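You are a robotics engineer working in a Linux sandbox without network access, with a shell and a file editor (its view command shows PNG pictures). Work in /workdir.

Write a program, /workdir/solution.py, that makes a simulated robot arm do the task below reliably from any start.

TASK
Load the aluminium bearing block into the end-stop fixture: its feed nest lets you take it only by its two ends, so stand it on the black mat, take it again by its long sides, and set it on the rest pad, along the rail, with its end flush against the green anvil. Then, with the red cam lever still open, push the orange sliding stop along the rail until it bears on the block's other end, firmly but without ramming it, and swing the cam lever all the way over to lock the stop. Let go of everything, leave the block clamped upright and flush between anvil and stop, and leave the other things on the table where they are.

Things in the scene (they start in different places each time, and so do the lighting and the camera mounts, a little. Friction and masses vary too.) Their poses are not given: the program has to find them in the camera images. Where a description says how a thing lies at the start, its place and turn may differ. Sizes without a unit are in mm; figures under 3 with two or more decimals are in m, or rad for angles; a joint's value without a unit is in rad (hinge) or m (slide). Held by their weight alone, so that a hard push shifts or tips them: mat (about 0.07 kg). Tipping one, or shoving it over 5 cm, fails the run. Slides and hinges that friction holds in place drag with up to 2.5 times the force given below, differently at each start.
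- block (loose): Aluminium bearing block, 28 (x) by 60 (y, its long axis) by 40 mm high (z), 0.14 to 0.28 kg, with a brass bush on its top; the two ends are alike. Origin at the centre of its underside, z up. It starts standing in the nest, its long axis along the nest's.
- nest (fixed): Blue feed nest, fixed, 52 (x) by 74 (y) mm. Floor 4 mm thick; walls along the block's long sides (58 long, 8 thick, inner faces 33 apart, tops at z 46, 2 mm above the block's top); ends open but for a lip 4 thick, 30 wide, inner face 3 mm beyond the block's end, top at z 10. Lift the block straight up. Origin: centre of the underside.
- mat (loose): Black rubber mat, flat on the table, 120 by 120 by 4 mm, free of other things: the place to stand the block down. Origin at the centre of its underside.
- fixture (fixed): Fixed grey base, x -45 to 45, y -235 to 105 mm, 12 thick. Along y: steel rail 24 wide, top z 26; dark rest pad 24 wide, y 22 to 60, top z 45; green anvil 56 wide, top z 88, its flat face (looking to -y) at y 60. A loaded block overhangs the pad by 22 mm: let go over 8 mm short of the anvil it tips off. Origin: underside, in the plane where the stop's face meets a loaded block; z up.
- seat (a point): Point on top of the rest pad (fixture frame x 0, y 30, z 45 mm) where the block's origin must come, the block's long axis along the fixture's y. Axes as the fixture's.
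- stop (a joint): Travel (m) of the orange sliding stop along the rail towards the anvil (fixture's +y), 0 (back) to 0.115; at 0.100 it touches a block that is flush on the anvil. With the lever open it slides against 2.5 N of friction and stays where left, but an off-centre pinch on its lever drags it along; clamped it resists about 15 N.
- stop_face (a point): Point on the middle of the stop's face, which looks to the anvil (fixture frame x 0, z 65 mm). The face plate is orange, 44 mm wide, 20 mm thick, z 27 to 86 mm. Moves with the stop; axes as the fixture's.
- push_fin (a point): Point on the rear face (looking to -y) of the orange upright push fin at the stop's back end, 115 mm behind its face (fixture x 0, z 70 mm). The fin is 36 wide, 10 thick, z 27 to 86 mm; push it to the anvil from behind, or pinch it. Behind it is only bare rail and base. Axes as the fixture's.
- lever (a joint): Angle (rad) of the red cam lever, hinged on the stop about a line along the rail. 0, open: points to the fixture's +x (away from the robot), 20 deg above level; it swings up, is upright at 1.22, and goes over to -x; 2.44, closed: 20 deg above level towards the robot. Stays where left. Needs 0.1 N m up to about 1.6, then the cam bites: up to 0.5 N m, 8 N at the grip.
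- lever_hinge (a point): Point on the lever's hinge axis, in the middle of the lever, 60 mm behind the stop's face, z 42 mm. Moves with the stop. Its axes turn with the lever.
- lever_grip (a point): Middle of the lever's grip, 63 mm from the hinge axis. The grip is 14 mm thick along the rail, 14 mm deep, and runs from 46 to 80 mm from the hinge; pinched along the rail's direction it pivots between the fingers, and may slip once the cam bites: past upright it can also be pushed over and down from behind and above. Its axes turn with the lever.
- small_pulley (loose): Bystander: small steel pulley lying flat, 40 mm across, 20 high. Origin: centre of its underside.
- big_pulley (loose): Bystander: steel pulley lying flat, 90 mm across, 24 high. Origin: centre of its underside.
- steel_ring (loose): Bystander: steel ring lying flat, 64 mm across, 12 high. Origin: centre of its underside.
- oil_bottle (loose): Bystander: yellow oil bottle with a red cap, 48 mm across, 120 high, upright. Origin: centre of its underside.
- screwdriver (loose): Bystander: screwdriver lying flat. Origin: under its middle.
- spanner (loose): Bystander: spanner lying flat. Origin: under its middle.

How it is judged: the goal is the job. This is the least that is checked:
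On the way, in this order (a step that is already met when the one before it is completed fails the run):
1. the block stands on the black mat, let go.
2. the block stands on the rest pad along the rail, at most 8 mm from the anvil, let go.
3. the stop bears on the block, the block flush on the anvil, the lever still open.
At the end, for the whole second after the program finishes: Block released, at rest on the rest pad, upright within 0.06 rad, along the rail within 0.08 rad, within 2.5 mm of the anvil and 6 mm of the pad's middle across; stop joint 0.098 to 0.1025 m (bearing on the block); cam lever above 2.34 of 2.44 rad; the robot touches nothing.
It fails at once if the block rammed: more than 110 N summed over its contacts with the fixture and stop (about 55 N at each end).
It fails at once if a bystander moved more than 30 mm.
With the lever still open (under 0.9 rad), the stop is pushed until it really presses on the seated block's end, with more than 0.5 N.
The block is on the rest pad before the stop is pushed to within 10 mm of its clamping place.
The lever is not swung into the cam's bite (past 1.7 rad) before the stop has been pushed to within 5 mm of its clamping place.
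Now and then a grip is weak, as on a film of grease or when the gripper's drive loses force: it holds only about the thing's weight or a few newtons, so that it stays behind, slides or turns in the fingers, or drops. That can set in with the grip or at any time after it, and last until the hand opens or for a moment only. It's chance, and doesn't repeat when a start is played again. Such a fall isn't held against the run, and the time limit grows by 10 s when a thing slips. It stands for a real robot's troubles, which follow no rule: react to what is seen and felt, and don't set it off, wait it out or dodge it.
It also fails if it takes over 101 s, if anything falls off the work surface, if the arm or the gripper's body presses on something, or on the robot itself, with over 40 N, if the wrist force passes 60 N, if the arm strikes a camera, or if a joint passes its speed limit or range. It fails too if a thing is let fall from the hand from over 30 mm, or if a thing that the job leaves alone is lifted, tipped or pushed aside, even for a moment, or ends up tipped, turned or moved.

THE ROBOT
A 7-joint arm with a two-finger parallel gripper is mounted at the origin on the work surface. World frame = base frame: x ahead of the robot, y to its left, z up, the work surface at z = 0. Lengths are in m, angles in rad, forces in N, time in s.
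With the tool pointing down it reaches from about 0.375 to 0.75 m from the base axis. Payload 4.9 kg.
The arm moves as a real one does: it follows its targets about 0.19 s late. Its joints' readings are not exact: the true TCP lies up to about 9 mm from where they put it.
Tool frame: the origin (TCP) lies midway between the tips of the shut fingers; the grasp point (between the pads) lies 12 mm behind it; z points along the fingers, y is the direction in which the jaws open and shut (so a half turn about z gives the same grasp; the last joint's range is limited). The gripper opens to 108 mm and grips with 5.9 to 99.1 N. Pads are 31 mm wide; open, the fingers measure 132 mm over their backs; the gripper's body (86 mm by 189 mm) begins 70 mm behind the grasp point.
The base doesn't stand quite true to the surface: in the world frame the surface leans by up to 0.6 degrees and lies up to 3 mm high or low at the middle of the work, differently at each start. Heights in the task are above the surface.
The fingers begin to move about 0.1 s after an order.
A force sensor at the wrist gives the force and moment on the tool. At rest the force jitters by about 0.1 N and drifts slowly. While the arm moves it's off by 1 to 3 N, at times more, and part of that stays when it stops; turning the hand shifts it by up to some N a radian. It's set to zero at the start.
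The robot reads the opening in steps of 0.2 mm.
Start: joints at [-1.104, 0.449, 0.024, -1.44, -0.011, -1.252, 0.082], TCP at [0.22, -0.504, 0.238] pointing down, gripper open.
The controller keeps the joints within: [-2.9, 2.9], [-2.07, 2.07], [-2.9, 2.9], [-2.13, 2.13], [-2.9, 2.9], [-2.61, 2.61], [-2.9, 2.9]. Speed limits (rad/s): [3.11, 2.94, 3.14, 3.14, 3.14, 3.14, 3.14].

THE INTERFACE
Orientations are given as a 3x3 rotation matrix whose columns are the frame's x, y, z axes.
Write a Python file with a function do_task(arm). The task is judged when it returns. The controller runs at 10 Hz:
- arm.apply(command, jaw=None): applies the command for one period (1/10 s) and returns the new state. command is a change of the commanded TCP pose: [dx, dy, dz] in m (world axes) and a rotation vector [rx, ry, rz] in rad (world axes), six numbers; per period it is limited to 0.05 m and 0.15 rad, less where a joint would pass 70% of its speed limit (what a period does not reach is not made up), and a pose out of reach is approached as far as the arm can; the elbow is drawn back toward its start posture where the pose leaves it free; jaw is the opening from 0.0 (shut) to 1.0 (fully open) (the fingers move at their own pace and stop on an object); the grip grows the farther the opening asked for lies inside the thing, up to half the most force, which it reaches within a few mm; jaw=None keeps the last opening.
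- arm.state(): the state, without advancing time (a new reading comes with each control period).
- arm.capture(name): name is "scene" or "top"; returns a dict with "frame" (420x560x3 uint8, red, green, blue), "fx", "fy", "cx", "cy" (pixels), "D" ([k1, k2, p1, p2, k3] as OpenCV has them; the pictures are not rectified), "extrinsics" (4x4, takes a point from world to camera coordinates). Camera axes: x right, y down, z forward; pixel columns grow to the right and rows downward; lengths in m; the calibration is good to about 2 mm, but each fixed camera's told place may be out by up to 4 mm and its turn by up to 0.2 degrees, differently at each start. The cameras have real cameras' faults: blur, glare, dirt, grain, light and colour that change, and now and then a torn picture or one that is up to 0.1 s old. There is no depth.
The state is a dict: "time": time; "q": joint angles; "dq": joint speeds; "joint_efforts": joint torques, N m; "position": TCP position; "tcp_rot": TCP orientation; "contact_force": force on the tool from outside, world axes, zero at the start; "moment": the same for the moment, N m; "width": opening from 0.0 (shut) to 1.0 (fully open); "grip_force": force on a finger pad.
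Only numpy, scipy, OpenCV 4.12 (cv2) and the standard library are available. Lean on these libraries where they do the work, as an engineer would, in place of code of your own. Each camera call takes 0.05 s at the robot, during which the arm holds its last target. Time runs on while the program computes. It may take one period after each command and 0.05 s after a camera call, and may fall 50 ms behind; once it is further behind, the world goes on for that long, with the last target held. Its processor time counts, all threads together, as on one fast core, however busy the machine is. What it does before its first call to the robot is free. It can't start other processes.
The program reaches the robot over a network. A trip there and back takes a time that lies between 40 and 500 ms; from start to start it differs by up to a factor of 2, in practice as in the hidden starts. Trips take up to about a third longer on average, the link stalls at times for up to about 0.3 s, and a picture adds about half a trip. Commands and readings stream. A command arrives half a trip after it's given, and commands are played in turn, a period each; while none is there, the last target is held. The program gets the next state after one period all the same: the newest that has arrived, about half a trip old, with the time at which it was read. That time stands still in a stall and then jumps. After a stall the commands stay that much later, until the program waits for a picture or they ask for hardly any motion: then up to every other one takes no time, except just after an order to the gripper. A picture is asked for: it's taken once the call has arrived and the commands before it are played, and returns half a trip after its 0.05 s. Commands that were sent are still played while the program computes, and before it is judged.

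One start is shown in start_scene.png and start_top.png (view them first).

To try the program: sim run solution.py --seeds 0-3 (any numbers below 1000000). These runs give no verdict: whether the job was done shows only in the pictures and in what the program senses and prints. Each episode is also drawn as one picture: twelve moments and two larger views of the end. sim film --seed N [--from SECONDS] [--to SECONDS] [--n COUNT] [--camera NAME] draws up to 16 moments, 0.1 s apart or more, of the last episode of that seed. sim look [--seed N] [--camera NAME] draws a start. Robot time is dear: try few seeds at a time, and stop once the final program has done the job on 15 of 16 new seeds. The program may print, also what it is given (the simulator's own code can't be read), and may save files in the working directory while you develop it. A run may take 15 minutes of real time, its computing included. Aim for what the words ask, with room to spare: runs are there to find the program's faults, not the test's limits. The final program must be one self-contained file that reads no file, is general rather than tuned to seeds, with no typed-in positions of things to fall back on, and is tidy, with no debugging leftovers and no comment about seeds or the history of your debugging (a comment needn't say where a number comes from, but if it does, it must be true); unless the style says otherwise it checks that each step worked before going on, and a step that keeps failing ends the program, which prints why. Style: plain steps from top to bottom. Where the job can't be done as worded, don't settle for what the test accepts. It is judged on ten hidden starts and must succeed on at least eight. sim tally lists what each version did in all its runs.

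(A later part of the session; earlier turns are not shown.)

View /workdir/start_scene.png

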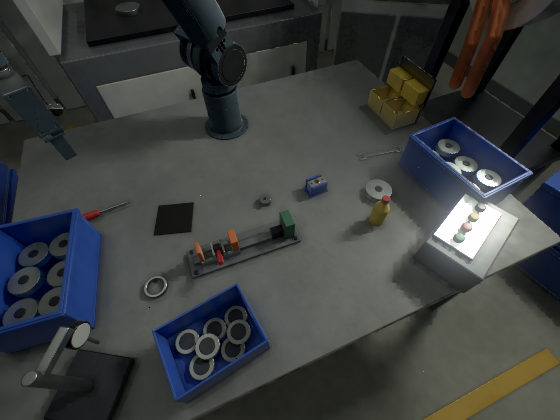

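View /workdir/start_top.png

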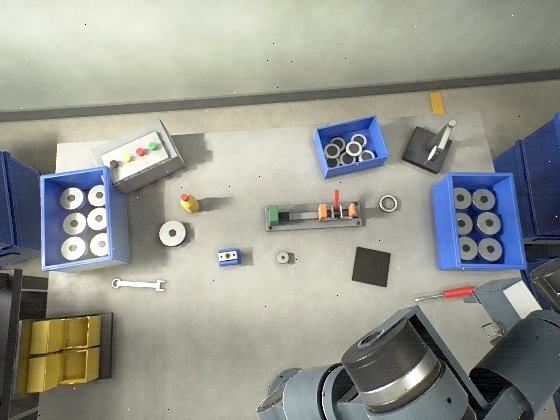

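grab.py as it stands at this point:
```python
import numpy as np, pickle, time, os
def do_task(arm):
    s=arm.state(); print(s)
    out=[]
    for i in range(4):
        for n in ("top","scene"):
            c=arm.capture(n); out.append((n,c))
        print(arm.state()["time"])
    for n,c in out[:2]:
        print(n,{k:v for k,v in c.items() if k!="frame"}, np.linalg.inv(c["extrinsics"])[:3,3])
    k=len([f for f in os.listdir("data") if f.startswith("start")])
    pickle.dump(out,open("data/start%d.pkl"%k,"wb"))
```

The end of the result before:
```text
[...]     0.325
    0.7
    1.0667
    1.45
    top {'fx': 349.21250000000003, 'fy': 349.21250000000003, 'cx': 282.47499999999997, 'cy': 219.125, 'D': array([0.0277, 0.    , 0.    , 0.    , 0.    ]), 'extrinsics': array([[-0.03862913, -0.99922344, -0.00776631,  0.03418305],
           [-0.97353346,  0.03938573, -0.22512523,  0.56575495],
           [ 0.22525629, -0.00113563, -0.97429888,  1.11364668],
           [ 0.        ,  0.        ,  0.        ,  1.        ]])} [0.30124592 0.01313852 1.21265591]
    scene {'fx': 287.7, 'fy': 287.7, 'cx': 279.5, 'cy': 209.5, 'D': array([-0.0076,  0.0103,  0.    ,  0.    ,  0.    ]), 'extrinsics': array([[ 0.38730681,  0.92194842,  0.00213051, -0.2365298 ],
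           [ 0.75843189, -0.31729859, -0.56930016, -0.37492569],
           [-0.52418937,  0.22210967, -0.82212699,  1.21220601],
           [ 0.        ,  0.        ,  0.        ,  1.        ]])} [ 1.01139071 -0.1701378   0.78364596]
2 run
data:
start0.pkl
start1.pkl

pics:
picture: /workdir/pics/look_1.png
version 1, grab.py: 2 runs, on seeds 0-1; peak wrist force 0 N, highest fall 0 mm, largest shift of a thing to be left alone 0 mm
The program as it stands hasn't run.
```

```bash
cd /workdir; for s in 3 4 5 6 7 8; do sim look --seed $s --camera top; done; ls pics; cat > v.py <<'E'
import pickle,cv2,numpy as np
ims=[]
for k in (0,1):
    d=pickle.load(open(f"data/start{k}.pkl","rb"))
    t=d[0][1]["frame"][150:320,130:430]; s=d[1][1]["frame"][140:310,100:400]
    ims.append(np.hstack([t,s]))
cv2.imwrite("v.png",cv2.resize(np.vstack(ims)[...,::-1],None,fx=3,fy=3,interpolation=cv2.INTER_CUBIC))
E
python3 v.py
```

View /workdir/v.png

View /workdir/pics/look_1.png

```text
picture: /workdir/pics/look_2.png
picture: /workdir/pics/look_3.png
picture: /workdir/pics/look_4.png
picture: /workdir/pics/look_5.png
picture: /workdir/pics/look_6.png
picture: /workdir/pics/look_7.png
look_1.png
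look_2.png
look_3.png
look_4.png
look_5.png
look_6.png
look_7.png
```

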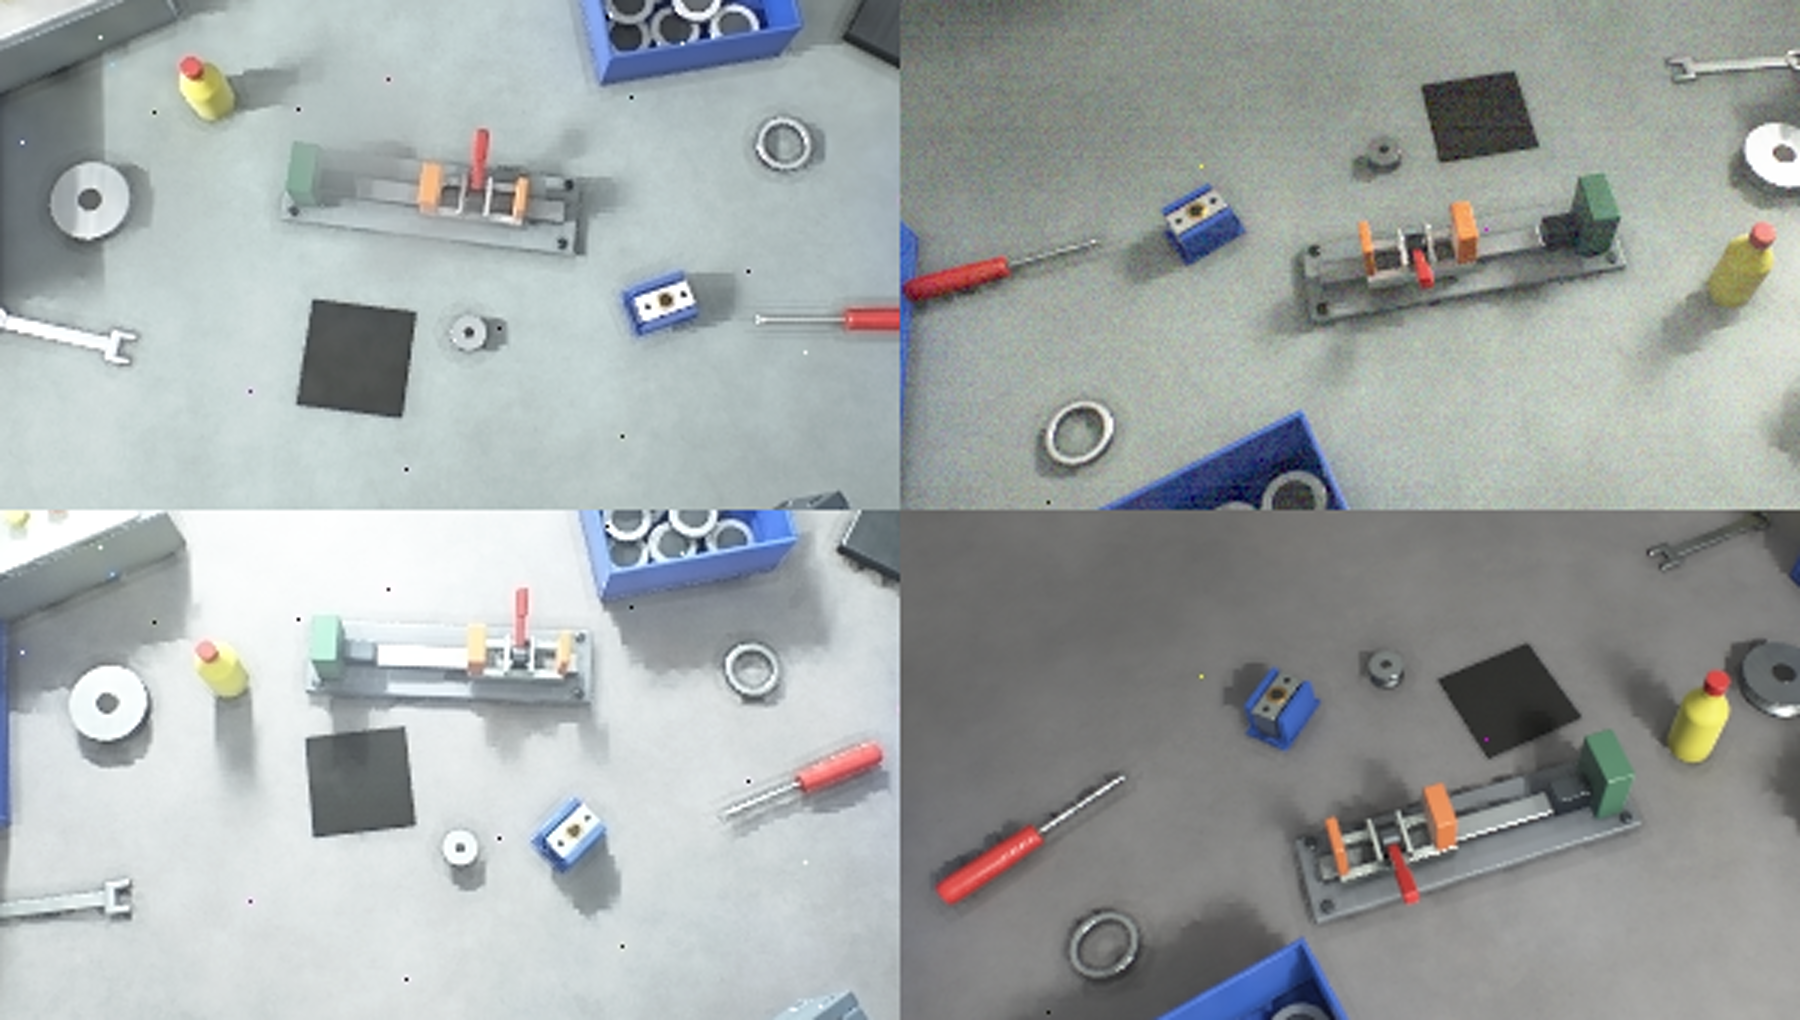

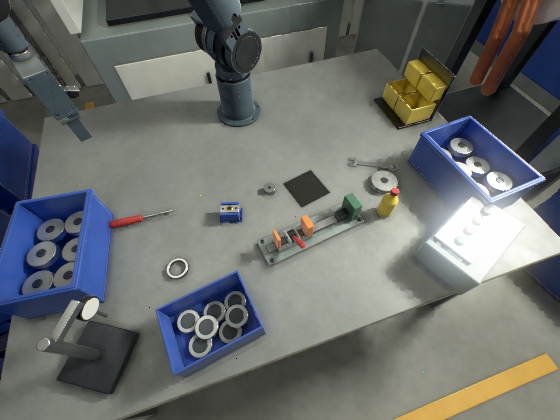

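```bash
cd /workdir; python3 -c "
import cv2,numpy as np
ims=[cv2.imread(f'pics/look_{i}.png') for i in range(2,8)];print(ims[0].shape)
ims=[cv2.resize(i[110:340,80:480],None,fx=2,fy=2,interpolation=cv2.INTER_CUBIC) for i in ims]
cv2.imwrite('v.png',np.vstack([np.hstack(ims[i:i+2]) for i in (0,2,4)]))"
```

View /workdir/v.png

```text
(420, 560, 3)
```

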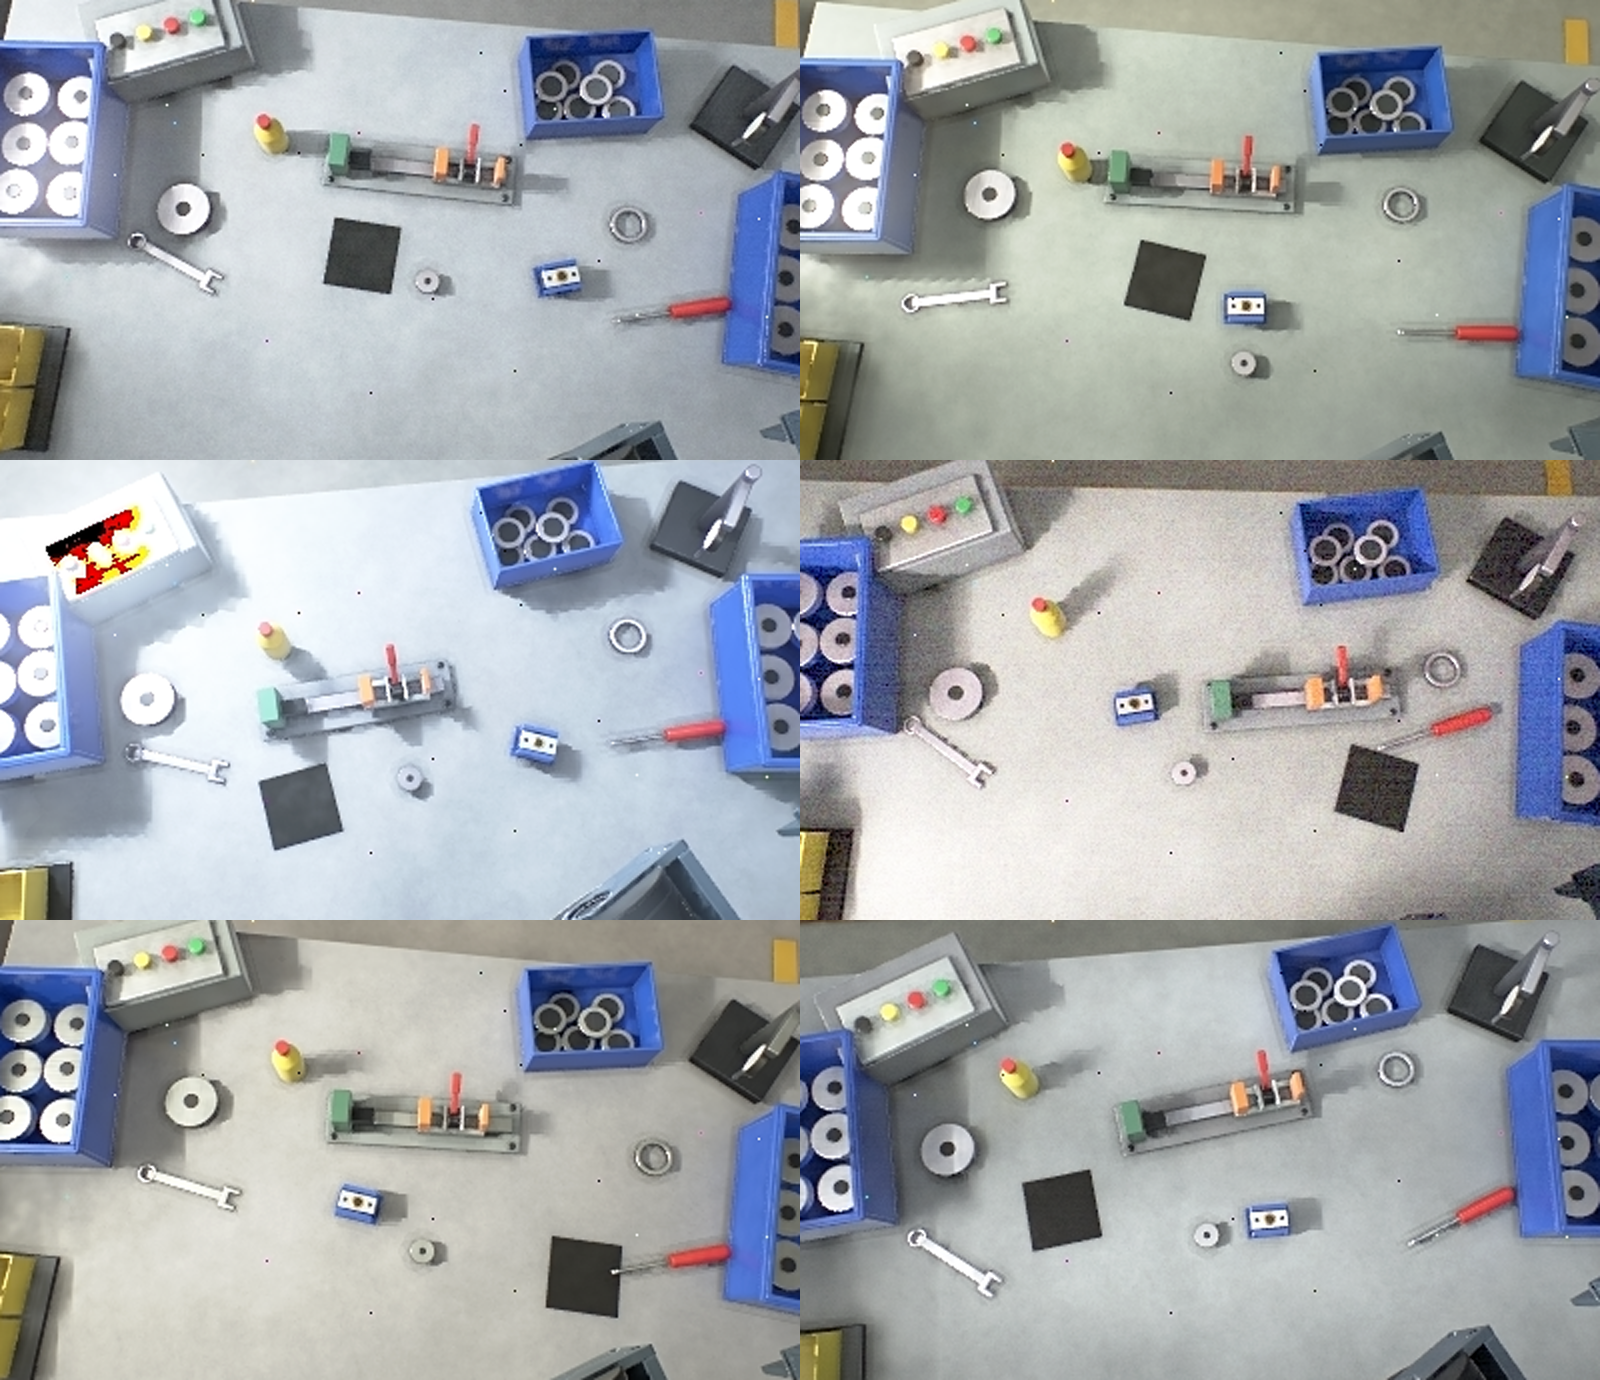

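```bash
cd /workdir; cat > grab.py <<'E'
import numpy as np, pickle, time, os
def do_task(arm):
    out=[]
    for i in range(3):
        for n in ("top","scene"):
            c=arm.capture(n); out.append((n,c))
    print(arm.state()["time"])
    k=len([f for f in os.listdir("data") if f.startswith("start")])
    pickle.dump(out,open("data/start%d.pkl"%k,"wb"))
E
sim run grab.py --seeds 5-10 | grep -v peaks; cat > v.py <<'E'
import pickle,cv2,numpy as np
def ortho(c,img,z,x0,x1,y0,y1,r):
    X,Y=np.meshgrid(np.arange(x1,x0,-r),np.arange(y1,y0,-r),indexing='ij')
    P=np.stack([X,Y,X*0+z],-1).reshape(-1,3);E=c['extrinsics']
    K=np.array([[c['fx'],0,c['cx']],[0,c['fy'],c['cy']],[0,0,1]])
    uv=cv2.projectPoints(P,cv2.Rodrigues(E[:3,:3])[0],E[:3,3],K,c['D'])[0].reshape(*X.shape,2).astype('f4')
    return cv2.remap(img,uv,None,cv2.INTER_CUBIC)
rows=[]
for k in range(8):
    d=pickle.load(open(f"data/start{k}.pkl","rb"))
    r=[]
    for j in (0,1):
        im=np.median([c['frame'] for n,c in d[j::2]],0).astype('u1')
        r.append(ortho(d[j][1],im,0,.25,.8,-.5,.5,.002))
    rows.append(np.hstack(r))
cv2.imwrite("v.png",np.hstack([np.vstack(rows[:4]),np.vstack(rows[4:])])[...,::-1])
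E
python3 v.py
```

View /workdir/v.png

```text
seed 5: ran (2.86 s)
  printed:
    1.4917
seed 6: ran (2.83 s)
  printed:
    1.475
seed 7: ran (2.98 s)
  printed:
    1.6167
seed 8: ran (2.52 s)
  printed:
    1.1583
seed 9: ran (2.82 s)
  printed:
    1.45
seed 10: ran (2.69 s)
  printed:
    1.35
6 run
```

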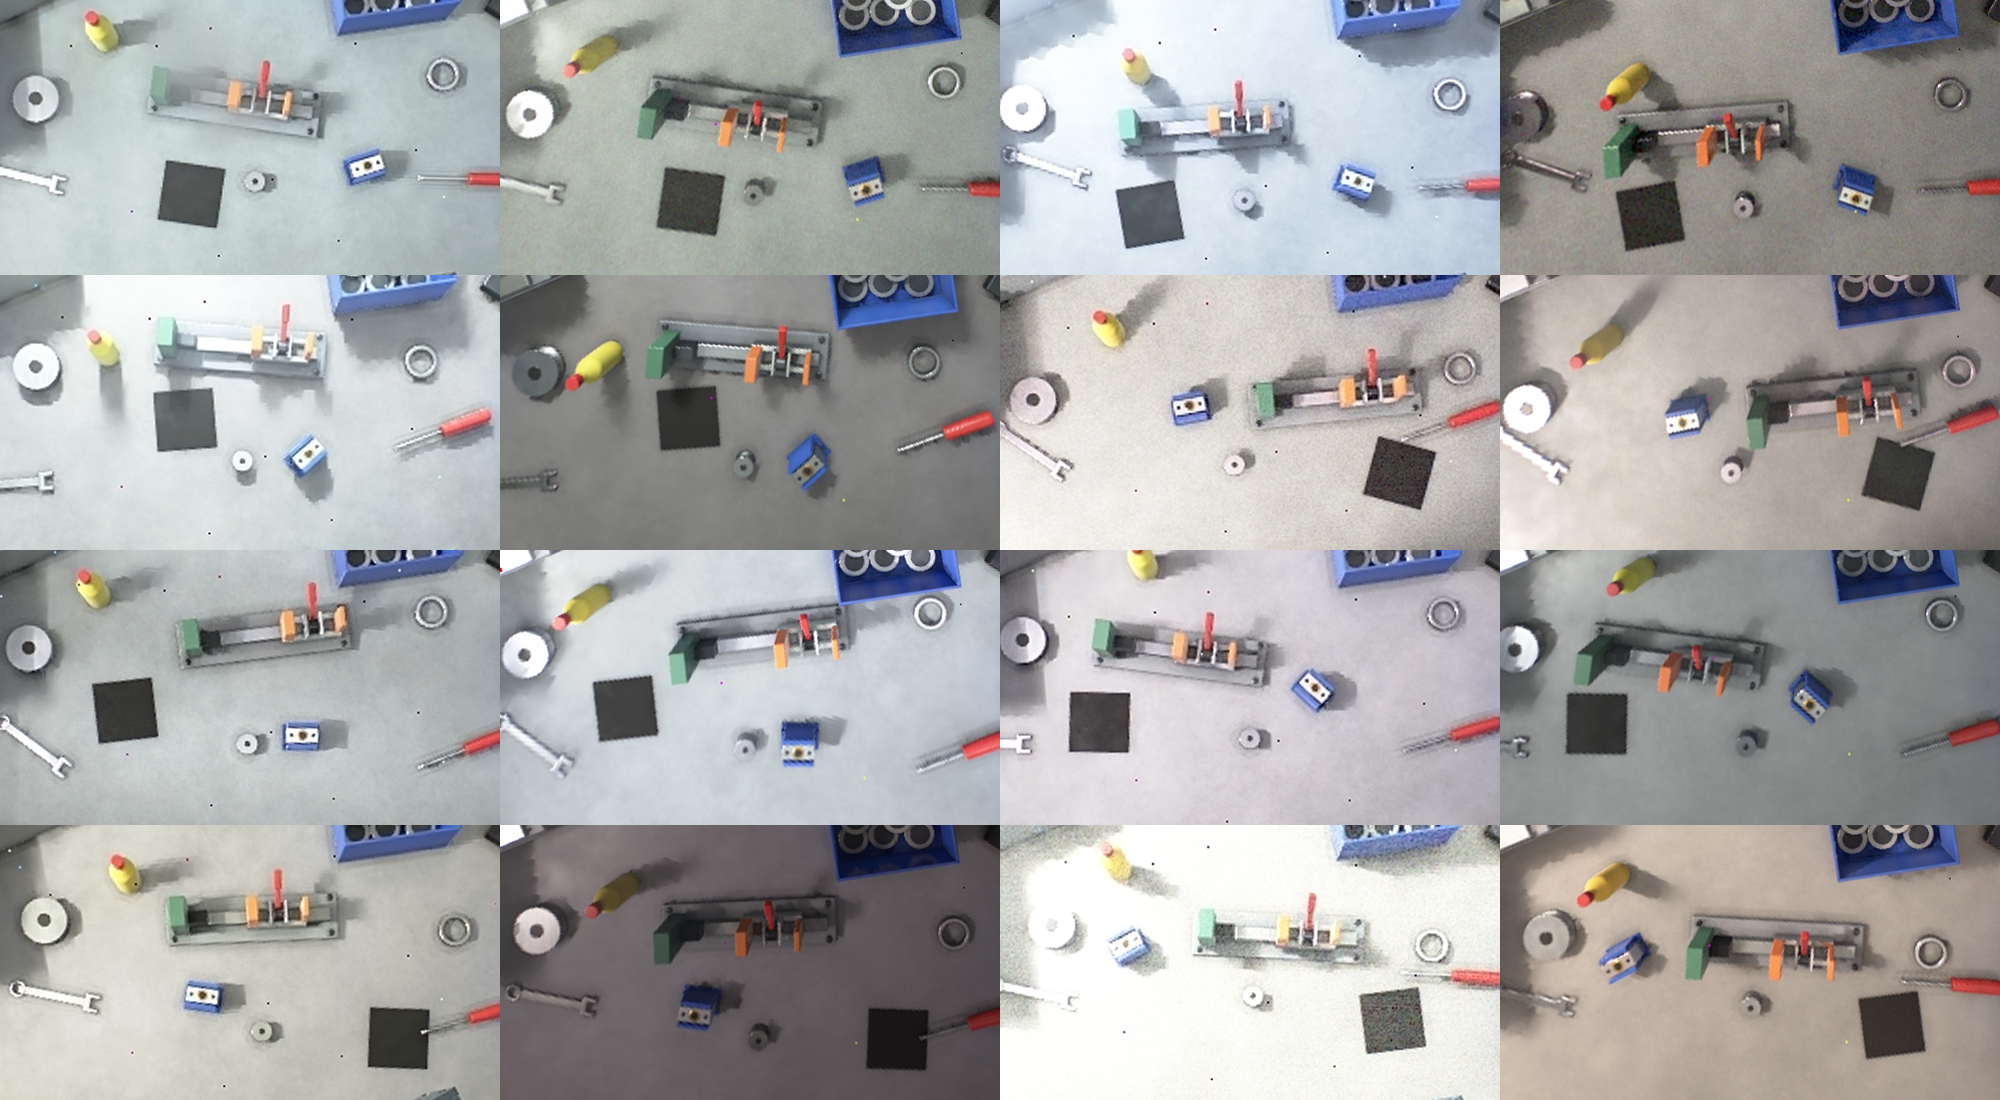

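```bash
cd /workdir; cat > p_vision.py <<'E'
# ------------------------------------------------------------------ seeing

UP = np.array([0.0, 0.0, 1.0])
MAP_STEP = 0.003
MAP = np.stack(np.meshgrid(np.arange(0.24, 0.80, MAP_STEP), np.arange(-0.48, 0.48, MAP_STEP),
                           indexing="ij"), -1)     # the part of the table that is searched
CORNERS = np.array([[x, y, z] for x in (0, 1) for y in (0, 1) for z in (0, 1)])
FACES = np.array([[0, 1, 3, 2], [4, 6, 7, 5], [0, 4, 5, 1], [2, 3, 7, 6], [0, 2, 6, 4], [1, 5, 7, 3]])


def turn(axis, angle):
    return Rotation.from_euler(axis, angle).as_matrix()


def box(x0, x1, y0, y1, z0, z1):
    """Corners (m) of a box given in mm."""
    return np.where(CORNERS, [x1, y1, z1], [x0, y0, z0]) / 1000


def placed(boxes, pose):
    """Boxes of a thing that stands at pose = (x, y, yaw)."""
    return np.array(boxes) @ turn("z", pose[2]).T + [pose[0], pose[1], 0]


class View:
    """One camera's picture, scaled so that the table is neutral and of brightness 1."""

    def __init__(self, shots):
        shot = shots[0]
        self.K = np.array([[shot["fx"], 0, shot["cx"]], [0, shot["fy"], shot["cy"]], [0, 0, 1]])
        self.D = np.asarray(shot["D"], float)
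        self.R, self.t = shot["extrinsics"][:3, :3], shot["extrinsics"][:3, 3]
        self.eye = -self.R.T @ self.t
        self.rgb = np.median([s["frame"] for s in shots], axis=0).astype(np.float32)
        self.rgb /= np.median(self.from_above(self.rgb, 0.0)[::4, ::4], axis=(0, 1)) + 1

    def project(self, points):
        p = points @ self.R.T + self.t
        p = p[..., :2] / p[..., 2:]
        r2 = (p ** 2).sum(-1, keepdims=True)
        k1, k2, p1, p2, k3 = self.D
        p = (p * (1 + r2 * (k1 + r2 * (k2 + r2 * k3)) + 2 * (p @ [p2, p1])[..., None]) + r2 * [p2, p1])
        return p * np.diag(self.K)[:2] + self.K[:2, 2]

    def from_above(self, image, height):
        """The image laid out on MAP, for things at this height."""
        uv = self.project(np.dstack([MAP, np.full(MAP.shape[:2], height)]))
        return cv2.remap(image, uv.astype(np.float32), None, cv2.INTER_LINEAR, borderMode=cv2.BORDER_REPLICATE)

    def colour(self, name):
        """How strongly each pixel has the named colour."""
        r, g, b = cv2.split(cv2.medianBlur(self.rgb, 3))
        level = (r + g + b) / 3
        if name == "black":
            return np.clip(1 - level - 2 * abs(b - r), 0, 0.6)
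        strength = {"green": g - np.maximum(r, 0.8 * b + 0.2 * r), "blue": b - np.maximum(r, g),
                    "orange": np.minimum(r - g, 2 * (g - b)), "red": r - g - 2 * abs(g - b)}[name]
        return np.clip(strength / (level + 0.2), 0, 0.4)

    def window(self, boxes, margin):
        """Pixel coordinates of the boxes' outline and a margin round it."""
        mask = np.zeros(self.rgb.shape[:2], np.uint8)
        for uv in self.project(boxes):
            cv2.fillConvexPoly(mask, cv2.convexHull(np.rint(uv).astype(np.int32)), 1)
        disc = cv2.getStructuringElement(cv2.MORPH_ELLIPSE, (2 * margin + 1,) * 2)
        return cv2.findNonZero(cv2.dilate(mask, disc)).reshape(-1, 2)

    def coverage(self, boxes, pixels):
        """The share of each pixel taken by each visible face (later boxes hide earlier ones) and by the rest."""
        quads = self.project(boxes)[:, FACES].reshape(-1, 4, 2)
        edges = np.roll(quads, -1, 1) - quads
        facing = edges[:, 0, 0] * edges[:, 1, 1] - edges[:, 0, 1] * edges[:, 1, 0] < -1e-6
        normals = edges[..., ::-1] * [1, -1] / (np.linalg.norm(edges, axis=2, keepdims=True) + 1e-9)
        depth = normals[facing] @ pixels.T - (normals * quads).sum(2)[facing][..., None]
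        inside = np.clip(0.5 + depth / 1.6, 0, 1)
        cover = np.zeros((len(quads), len(pixels)))
        cover[facing] = (np.maximum(inside[:, 0] + inside[:, 2] - 1, 0)
                         * np.maximum(inside[:, 1] + inside[:, 3] - 1, 0))
        cover = cover.reshape(len(boxes), 6, -1)
        free = np.ones(len(pixels))
        for faces in cover[::-1]:
            taken = np.minimum(faces.sum(0), 1)
            faces *= free
            free *= 1 - taken
        return np.vstack([cover.reshape(len(quads), -1), free])

    def misfit(self, boxes, pixels, grey_weight):
        """What is left of the picture when each face has the plain colour that suits it best."""
        rgb = self.rgb[pixels[:, 1], pixels[:, 0]]
        seen = rgb - (1 - grey_weight) * rgb.mean(1, keepdims=True)
        seen = seen - seen.mean(0)
        cover = self.coverage(boxes, pixels)
        colours = np.linalg.solve(cover @ cover.T + 0.05 * np.eye(len(cover)), cover @ seen)
        return (seen - cover.T @ colours).ravel() / (np.linalg.norm(seen) + 1e-9)

    def fit(self, model, guess, grey_weight):
        """Fits model(parameters, eye) -> boxes; returns the parameters and the unexplained share of the picture."""
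        p = np.array(guess, float)
        scale = np.where(np.arange(len(p)) == 2, 0.05, 0.003)
        for margin in (4, 3):
            pixels = self.window(model(p, self.eye), margin)
            result = least_squares(lambda d: self.misfit(model(p + d * scale, self.eye), pixels, grey_weight),
                                   np.zeros(len(p)), ftol=1e-3, xtol=1e-2, max_nfev=12)
            p = p + result.x * scale
        return p, 2 * result.cost


def far_to_near(boxes, eye, along):
    """Orders boxes that stand in a row along a direction."""
    return boxes[np.argsort(-abs((boxes.mean(1) - eye) @ along))]


BLOCK = box(-14, 14, -30, 30, 0, 40)
BUSH = box(-7, 7, -7, 7, 40, 40.5)


def nest_model(p, eye):
    floor, *row, bush = placed([box(-26, 26, -37, 37, 0, 4), box(-24.5, -16.5, -29, 29, 4, 46), BLOCK + 0.004 * UP,
                                box(16.5, 24.5, -29, 29, 4, 46), BUSH + 0.004 * UP], p)
    return np.array([floor, *far_to_near(np.array(row), eye, turn("z", p[2])[:, 0]), bush])


def mat_model(p, eye):
    return placed([box(-60, 60, -60, 60, 3.9, 4)], p)


def fixture_model(p, eye, lever=0.0):
    """The fixture's coloured parts; p = (x, y, yaw, the stop's travel)."""
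    face = 1000 * p[3] - 100
    grip = box(46, 80, -7, 7, -7, 7) @ turn("y", -LEVER_REST - lever).T + [0, (face - 60) / 1000, 0.042]
    parts = [box(-28, 28, 60, 90, 12, 88), box(-22, 22, face - 20, face, 27, 86),
             box(-18, 18, face - 115, face - 105, 27, 86), grip]
    return far_to_near(placed(parts, p), eye, turn("z", p[2])[:, 1])


def colour_map(views, name, height):
    return sum(v.from_above(v.colour(name), height) for v in views) / len(views)


def find_patch(strength, size, surround):
    """Middle of the patch of about this size that stands out most from its surroundings."""
    inner, outer = (int(s / MAP_STEP) | 1 for s in (size, surround))
    within, around = (cv2.boxFilter(strength, -1, (n, n), normalize=False) for n in (inner, outer))
    score = within / inner ** 2 - 2 * (around - within) / (outer ** 2 - inner ** 2)
    return MAP[np.unravel_index(score.argmax(), score.shape)]


def best_turn(views, model, place, yaws, grey_weight):
    windows = [v.window(model([*place, 0], v.eye), 5) for v in views]
    return min(yaws, key=lambda yaw: sum(np.sum(v.misfit(model([*place, yaw], v.eye), w, grey_weight) ** 2)
                                         for v, w in zip(views, windows)))


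def fit_in_both(views, model, guess, grey_weight, name):
    """The mean of the cameras' fits, or the better fit if they differ."""
    (a, misfit_a), (b, misfit_b) = (v.fit(model, guess, grey_weight) for v in views)
    print(name, a.round(4), (b - a).round(4), round(misfit_a, 2), round(misfit_b, 2))  #DEV
    if min(misfit_a, misfit_b) > 0.6:
        raise Failure(f"the {name} was not found in the pictures")
    if np.linalg.norm(a[:2] - b[:2]) > 0.02 or abs(a[2] - b[2]) > 0.15:
        return a if misfit_a < misfit_b else b
    return 0.6 * a + 0.4 * b


def find_nest(views):
    place = find_patch(colour_map(views, "blue", 0.03), 0.07, 0.15)
    yaw = best_turn(views, nest_model, place, np.arange(-np.pi / 2, np.pi / 2, 0.15), 0.3)
    return fit_in_both(views, nest_model, [*place, yaw], 0.3, "nest")


def find_mat(views):
    place = find_patch(colour_map(views, "black", 0.004), 0.11, 0.17)
    yaw = best_turn(views, mat_model, place, np.arange(-np.pi / 4, np.pi / 4, 0.15), 1.0)
    return fit_in_both(views, mat_model, [*place, yaw], 1.0, "mat")


def find_fixture(views):
    anvil = find_patch(colour_map(views, "green", 0.07), 0.04, 0.10)
    orange = cv2.GaussianBlur(colour_map(views, "orange", 0.07), (0, 0), 2)
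    yaw, travel = np.meshgrid(np.arange(-1.2, 1.2, 0.015), np.arange(-0.004, 0.09, 0.003))
    along = np.stack([-np.sin(yaw), np.cos(yaw)], -1)
    origin = anvil - 0.075 * along
    score = 0
    for behind_face in (0.010, 0.110):
        cell = (origin + (travel - STOP_HOME - behind_face)[..., None] * along - MAP[0, 0]) / MAP_STEP
        score = score + cv2.remap(orange, cell[..., ::-1].astype(np.float32), None, cv2.INTER_LINEAR)
    best = np.unravel_index(score.argmax(), score.shape)
    return fit_in_both(views, fixture_model, [*origin[best], yaw[best], travel[best]], 0.05, "fixture")
E
cat > p_head.py <<'E'
import cv2
import numpy as np
from scipy.optimize import least_squares
from scipy.spatial.transform import Rotation

LEVER_REST = np.radians(20)
STOP_HOME = 0.100


class Failure(Exception):
    pass

E
cat > tv.py <<'E'
import pickle,time,sys,glob
exec(open('p_head.py').read()+open('p_vision.py').read())
np.set_printoptions(suppress=True)
def draw(v,boxes,S=6,half=(30,60)):
    uv=v.project(boxes); c=uv.reshape(-1,2).mean(0).astype(int)
    im=cv2.getRectSubPix(np.clip(v.rgb*150,0,255).astype('u1'),(2*half[1]+1,2*half[0]+1),tuple(map(float,c)))
    im=cv2.resize(im,None,fx=S,fy=S,interpolation=cv2.INTER_CUBIC)
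    for b in uv:
        for f in FACES:
            q=b[f];e=np.roll(q,-1,0)-q
            if e[0,0]*e[1,1]-e[0,1]*e[1,0]<0: cv2.polylines(im,[np.rint((q-c+half[::-1]+.5)*S-.5).astype('i4')],True,(0,255,255),1)
    return im
if __name__=="__main__":
  rows=[]
  for k in range(8):
    d=pickle.load(open(f"data/start{k}.pkl","rb"));t=time.process_time()
    vs=[View([c for n,c in d[j::2]][:3]) for j in (0,1)]
    n=find_nest(vs);m=find_mat(vs);f=find_fixture(vs);print(time.process_time()-t)
    rows.append(np.hstack([draw(v,mod(v.fit(mod,p,g)[0],v.eye),4,h) for mod,p,g,h in((nest_model,n,.3,(25,22)),(mat_model,m,1,(25,27)),(fixture_model,f,.05,(25,60))) for v in vs]))
  cv2.imwrite('v.png',np.vstack(rows)[...,::-1])
E
OMP_NUM_THREADS=1 python3 tv.py
```

View /workdir/v.png

```text
nest [ 0.4635 -0.2252  0.2995] [-0.01   -0.0019  0.0132] 0.21 0.12
mat [ 0.4121  0.1174 -0.1466] [-0.0114  0.0004  0.0051] 0.02 0.03
fixture [ 0.5983  0.0979 -0.1538  0.0418] [-0.0101 -0.0019  0.0148  0.0013] 0.18 0.2
0.295272507
nest [ 0.738  -0.201   0.0745] [ 0.0023 -0.0067  0.126 ] 0.63 0.51
mat [0.5104 0.1301 0.0747] [ 0.007  -0.0074 -0.0021] 0.06 0.06
fixture [ 0.6511  0.0839 -0.0838  0.0143] [ 0.0086 -0.0071 -0.0057  0.0008] 0.2 0.08
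0.29216059799999994
nest [ 0.4262 -0.1003 -0.0061] [ 0.0055  0.0009 -0.0076] 0.21 0.11
mat [0.4794 0.2496 0.1129] [ 0.0071 -0.002  -0.0002] 0.02 0.01
fixture [ 0.6198  0.0393  0.1024 -0.0005] [-0.0006 -0.0016  0.009   0.0036] 0.15 0.2
0.235251141
nest [ 0.4536  0.0921 -0.1359] [-0.0015  0.0033  0.0137] 0.24 0.16
mat [ 0.374  -0.2957 -0.0393] [0.0016 0.0021 0.0001] 0.06 0.04
fixture [0.6053 0.0623 0.0346 0.0434] [-0.0023  0.0016  0.0175  0.0013] 0.17 0.12
0.26955239099999995
nest [ 0.4338 -0.2063 -0.3481] [ 0.0037 -0.0021  0.0162] 0.28 0.14
mat [0.3718 0.2001 0.1746] [ 0.0007 -0.002   0.0088] 0.03 0.05
fixture [0.5365 0.1542 0.0662 0.0247] [-0.0012  0.0003  0.0142 -0.0003] 0.16 0.15
0.2733916860000001
nest [0.5315 0.1176 0.1818] [0.0008 0.002  0.0122] 0.3 0.22
mat [ 0.4046 -0.2975 -0.2658] [0.0019 0.0021 0.0032] 0.04 0.05
fixture [ 0.5458 -0.1027  0.0866  0.0278] [-0.      0.0017  0.0063  0.0004] 0.15 0.11
0.25313749099999994
nest [ 0.518  -0.1245 -0.7433] [0.0019 0.0042 0.0085] 0.28 0.16
mat [ 0.4558  0.3008 -0.0189] [0.0003 0.0041 0.0038] 0.02 0.02
fixture [ 0.5993  0.2042 -0.1393  0.04  ] [-0.0001  0.0042  0.0203 -0.0005] 0.15 0.16
0.2383309950000001
nest [ 0.741  -0.2115 -0.029 ] [-0.0029  0.0007  0.1701] 0.55 0.54
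mat [ 0.4093 -0.2834  0.126 ] [-0.0051  0.0012  0.0045] 0.05 0.02
fixture [ 0.576   0.009  -0.0766  0.0397] [-0.0062  0.0016  0.0086  0.0012] 0.2 0.14
0.36080442700000015
```

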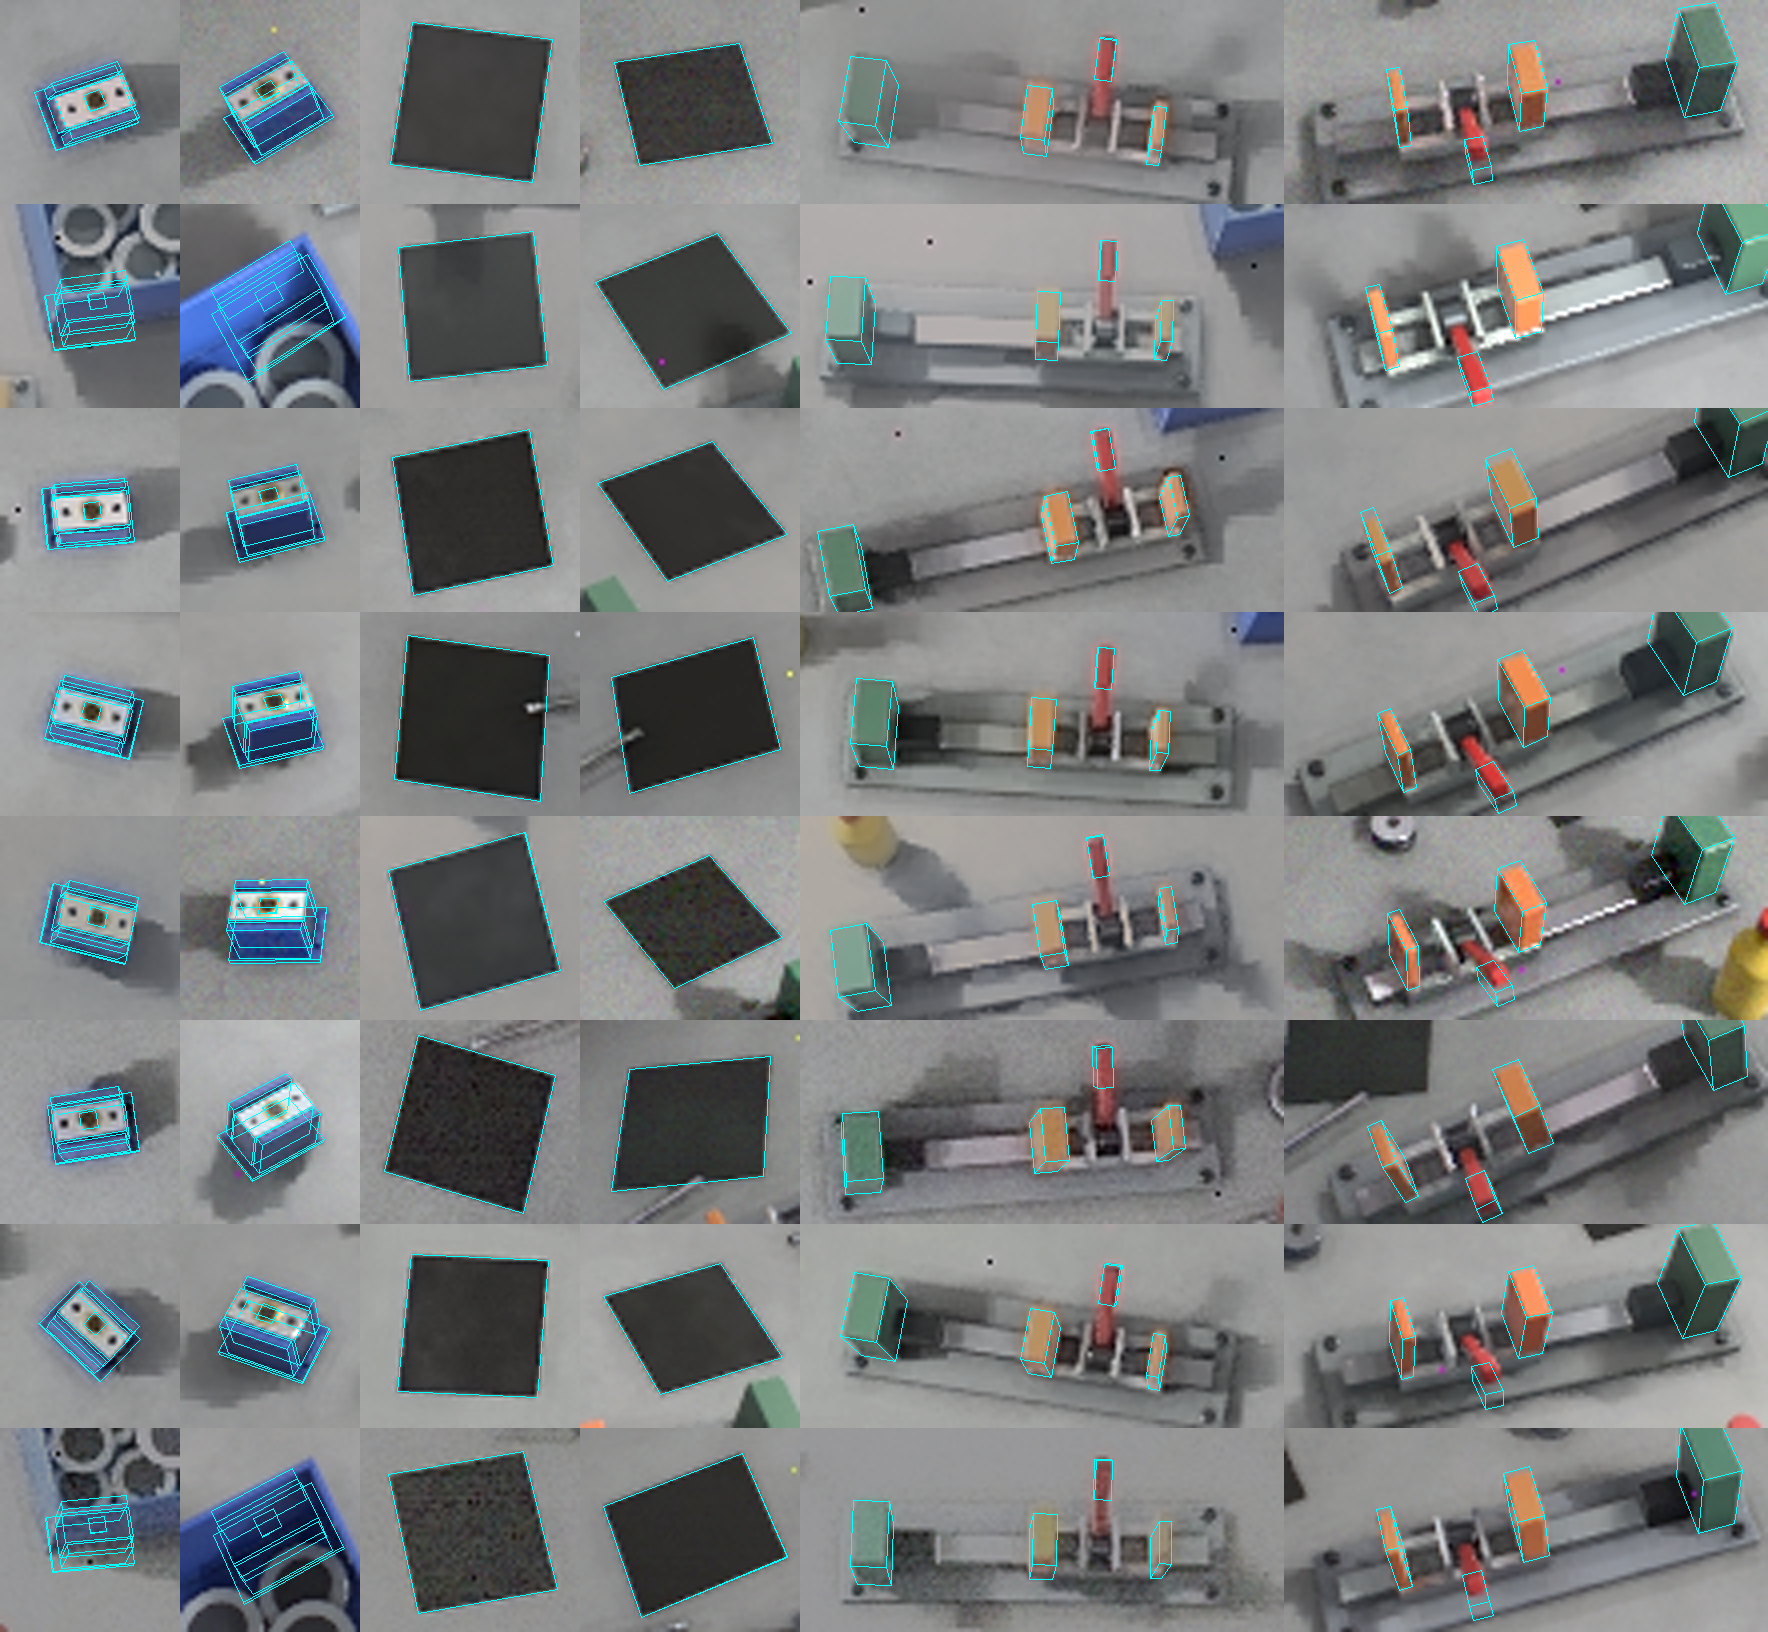

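```bash
cd /workdir; python3 - <<'E'
s=open('p_vision.py').read()
s=s.replace('''def fixture_model(p, eye, lever=0.0):
    """The fixture's coloured parts; p = (x, y, yaw, the stop's travel)."""''','''def fixture_model(p, eye):
    """The fixture's coloured parts; p = (x, y, yaw, the stop's travel, the lever's angle)."""''')
s=s.replace('box(46, 80, -7, 7, -7, 7) @ turn("y", -LEVER_REST - lever)','box(14, 80, -7, 7, -7, 7) @ turn("y", -LEVER_REST - p[4])')
s=s.replace("scale = np.where(np.arange(len(p)) == 2, 0.05, 0.003)","scale = np.array([0.003, 0.003, 0.05, 0.003, 0.05])[:len(p)]")
s=s.replace("travel[best]], 0.05","travel[best], 0.1], 0.05")
s=s.replace('''    score = within / inner ** 2 - 2 * (around - within) / (outer ** 2 - inner ** 2)
''','''    score = within / inner ** 2 - 4 * (around - within) / (outer ** 2 - inner ** 2)
    score[np.linalg.norm(MAP, axis=2) > REACH] = -np.inf
''')
s=s.replace('0.07, 0.15)','0.08, 0.18)')
open('p_vision.py','w').write(s)
s=open('p_head.py').read().replace("STOP_HOME","REACH = 0.76\nSTOP_HOME");open('p_head.py','w').write(s)
E
OMP_NUM_THREADS=1 python3 tv.py | grep -v mat
cat > p_log.py <<'E'

_do_task = do_task
def do_task(arm):
    import pickle, os, traceback, builtins
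    class L:
        rows=[]; shots=[]
        def state(s): return arm.state()
        def apply(s,c,jaw=None):
            r=arm.apply(c,jaw); s.rows.append((np.array(c),jaw,r)); return r
        def capture(s,n):
            c=arm.capture(n); s.shots.append((n,c,arm.state())); return c
    l=L()
    try: _do_task(l)
    except BaseException as e:
        print(traceback.format_exc())
    finally:
        k=len([f for f in os.listdir("data") if f.startswith("run")])
        pickle.dump((l.rows,l.shots),open("data/run%d.pkl"%k,"wb")); print("log",k)
E
cat > p_exp.py <<'E'
def down(yaw): return turn("z",yaw)@np.diag([1.,-1,-1])
def do_task(arm):
    np.set_printoptions(suppress=True,precision=4)
    vs=[View([arm.capture(n) for _ in range(3)]) for n in ("top","scene")]
    n=find_nest(vs);m=find_mat(vs);f=find_fixture(vs)
    s=arm.state(); C=dict(p=s["position"].copy(),R=s["tcp_rot"].copy(),n=0)
    def step(p=None,R=None,jaw=None):
        p=C['p'] if p is None else p;R=C['R'] if R is None else R
        s=arm.apply(np.r_[p-C['p'],Rotation.from_matrix(R@C['R'].T).as_rotvec()],jaw);C['p'],C['R']=p,R;C['n']+=1
        return s
    def wait(k,jaw=None):
        return [step(jaw=jaw) for _ in range(k)][-1]
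    def move(p,yaw=None,v=.25,jaw=None):
        p0,R0=C['p'],C['R'];rv=np.zeros(3) if yaw is None else Rotation.from_matrix(down(yaw)@R0.T).as_rotvec()
        N=int(max(np.linalg.norm(p-p0)/v*15,np.linalg.norm(rv)*12,3))+1
        for i in range(1,N+1):
            u=i/N;u=u*u*(3-2*u);step(p0+(p-p0)*u,Rotation.from_rotvec(rv*u).as_matrix()@R0,jaw)
    def touch(d,dist,v,th=3):
        f0=wait(6)["contact_force"]
        for i in range(int(dist/v*10)):
            s=step(C['p']+d*v/10)
            if (f0-s["contact_force"])@d>th:
                print("touch",C['n'],s["position"],C['p']);wait(10);return s["position"]
        print("none")
    Rf=turn("z",f[2]);F=lambda x,y,z:Rf@np.array([x,y,z])/1000+[f[0],f[1],0]
    move(F(0,75,200),f[2]-np.pi/2,jaw=0);move(F(0,75,104))
    p=touch(-UP,.03,.008);z=p[2]*1000-88
    move(F(0,75,115+z));wait(10,1)
    for y,w in ((75,56),):
        move(F(0,y,115+z),jaw=1);move(F(0,y,70+z),v=.1)
        p=touch(Rf[:,0],.04,.008);move(F(0,y,70+z));a=(p-F(0,y,0))@Rf
        p=touch(-Rf[:,0],.04,.012);move(F(0,y,70+z));b=(p-F(0,y,0))@Rf
        print(a,b);x=(a+b)[0]*500
        move(F(x+4,y,70+z));f0=wait(6)["contact_force"];print("close",C['n'])
        for ww in np.arange(76,50,-1):
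            s=step(jaw=ww/108)
            if np.linalg.norm(s["contact_force"]-f0)>4:break
        wait(8);wait(5,1);move(F(x,y,120+z))
    y=f[3]*1000-210
    move(F(x,y,120+z),jaw=.7);move(F(x,y,72+z),v=.1)
    p=touch(Rf[:,0],.04,.012);move(F(x,y,72+z));a=(p-F(0,y,0))@Rf
    print("fin",a,arm.state()["width"]);
    wait(4);print("close",C['n']);wait(12,30/108);wait(8,1)
    for nme in("top","scene"):arm.capture(nme)
    move(F(x,y,130+z));wait(4)
E
cat p_head.py p_vision.py p_exp.py p_log.py > exp.py; sim run exp.py --seeds 0
```

```text
nest [ 0.4634 -0.2252  0.2971] [-0.0099 -0.0019  0.016 ] 0.21 0.12
fixture [ 0.6015  0.098  -0.1434  0.0409  0.252 ] [-0.011  -0.0026  0.0055  0.0022 -0.1014] 0.11 0.07
0.28999945499999996
nest [ 0.4381 -0.1108  0.7297] [ 0.0058 -0.0061 -0.0017] 0.31 0.07
fixture [ 0.6542  0.0836 -0.0658  0.0142  0.2953] [ 0.0065 -0.0073 -0.0213  0.001  -0.2857] 0.12 0.06
0.325419656
nest [ 0.4262 -0.1003 -0.0073] [ 0.0055  0.0009 -0.0052] 0.22 0.11
fixture [ 0.6197  0.0391  0.1221 -0.0002  0.2214] [ 0.0039 -0.0014  0.0039  0.003  -0.0918] 0.09 0.06
0.2848967979999999
nest [ 0.4536  0.0921 -0.1359] [-0.0015  0.0033  0.0137] 0.24 0.16
seed 0: ran (39.43 s, 0.28 s of it while the program computed)
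  peaks (forces smoothed over 0.04 s; joint_speed as a share of its limit): {'wrist_N': 36.98, 'joint_speed': 0.24}
  printed:
    nest [ 0.4634 -0.2252  0.2971] [-0.0099 -0.0019  0.0151] 0.21 0.12
    mat [ 0.4121  0.1174 -0.1467] [-0.0113  0.0004  0.0048] 0.02 0.03
    fixture [ 0.6016  0.098  -0.1437  0.0409  0.2575] [-0.0112 -0.0024  0.0066  0.002  -0.1109] 0.11 0.07
    touch 81 [0.6077 0.1711 0.0902] [0.6076 0.1713 0.0864]
    touch 158 [0.6325 0.1676 0.0721] [0.6361 0.1673 0.0722]
    touch 204 [0.5817 0.1748 0.0723] [0.5767 0.1757 0.0722]
    [ 0.0252 -0.0001  0.0721] [-0.0262 -0.0001  0.0723]
    close 228
    touch 314 [ 0.5943 -0.0727  0.0741] [ 0.6002 -0.0734  0.0742]
    fin [ 0.0212 -0.0002  0.0741] 0.6997767857142857
    close 332
    log 0
seed 0 drawn, picture: /workdir/pics/film_9_0.png
1 run
Traceback (most recent call last):
  File "/workdir/tv.py", line 18, in <module>
    n=find_nest(vs);m=find_mat(vs);f=find_fixture(vs);print(time.process_time()-t)
                      ~~~~~~~~^^^^
  File "<string>", line 188, in find_mat
  File "<string>", line 173, in fit_in_both
Failure: the mat was not found in the pictures
```

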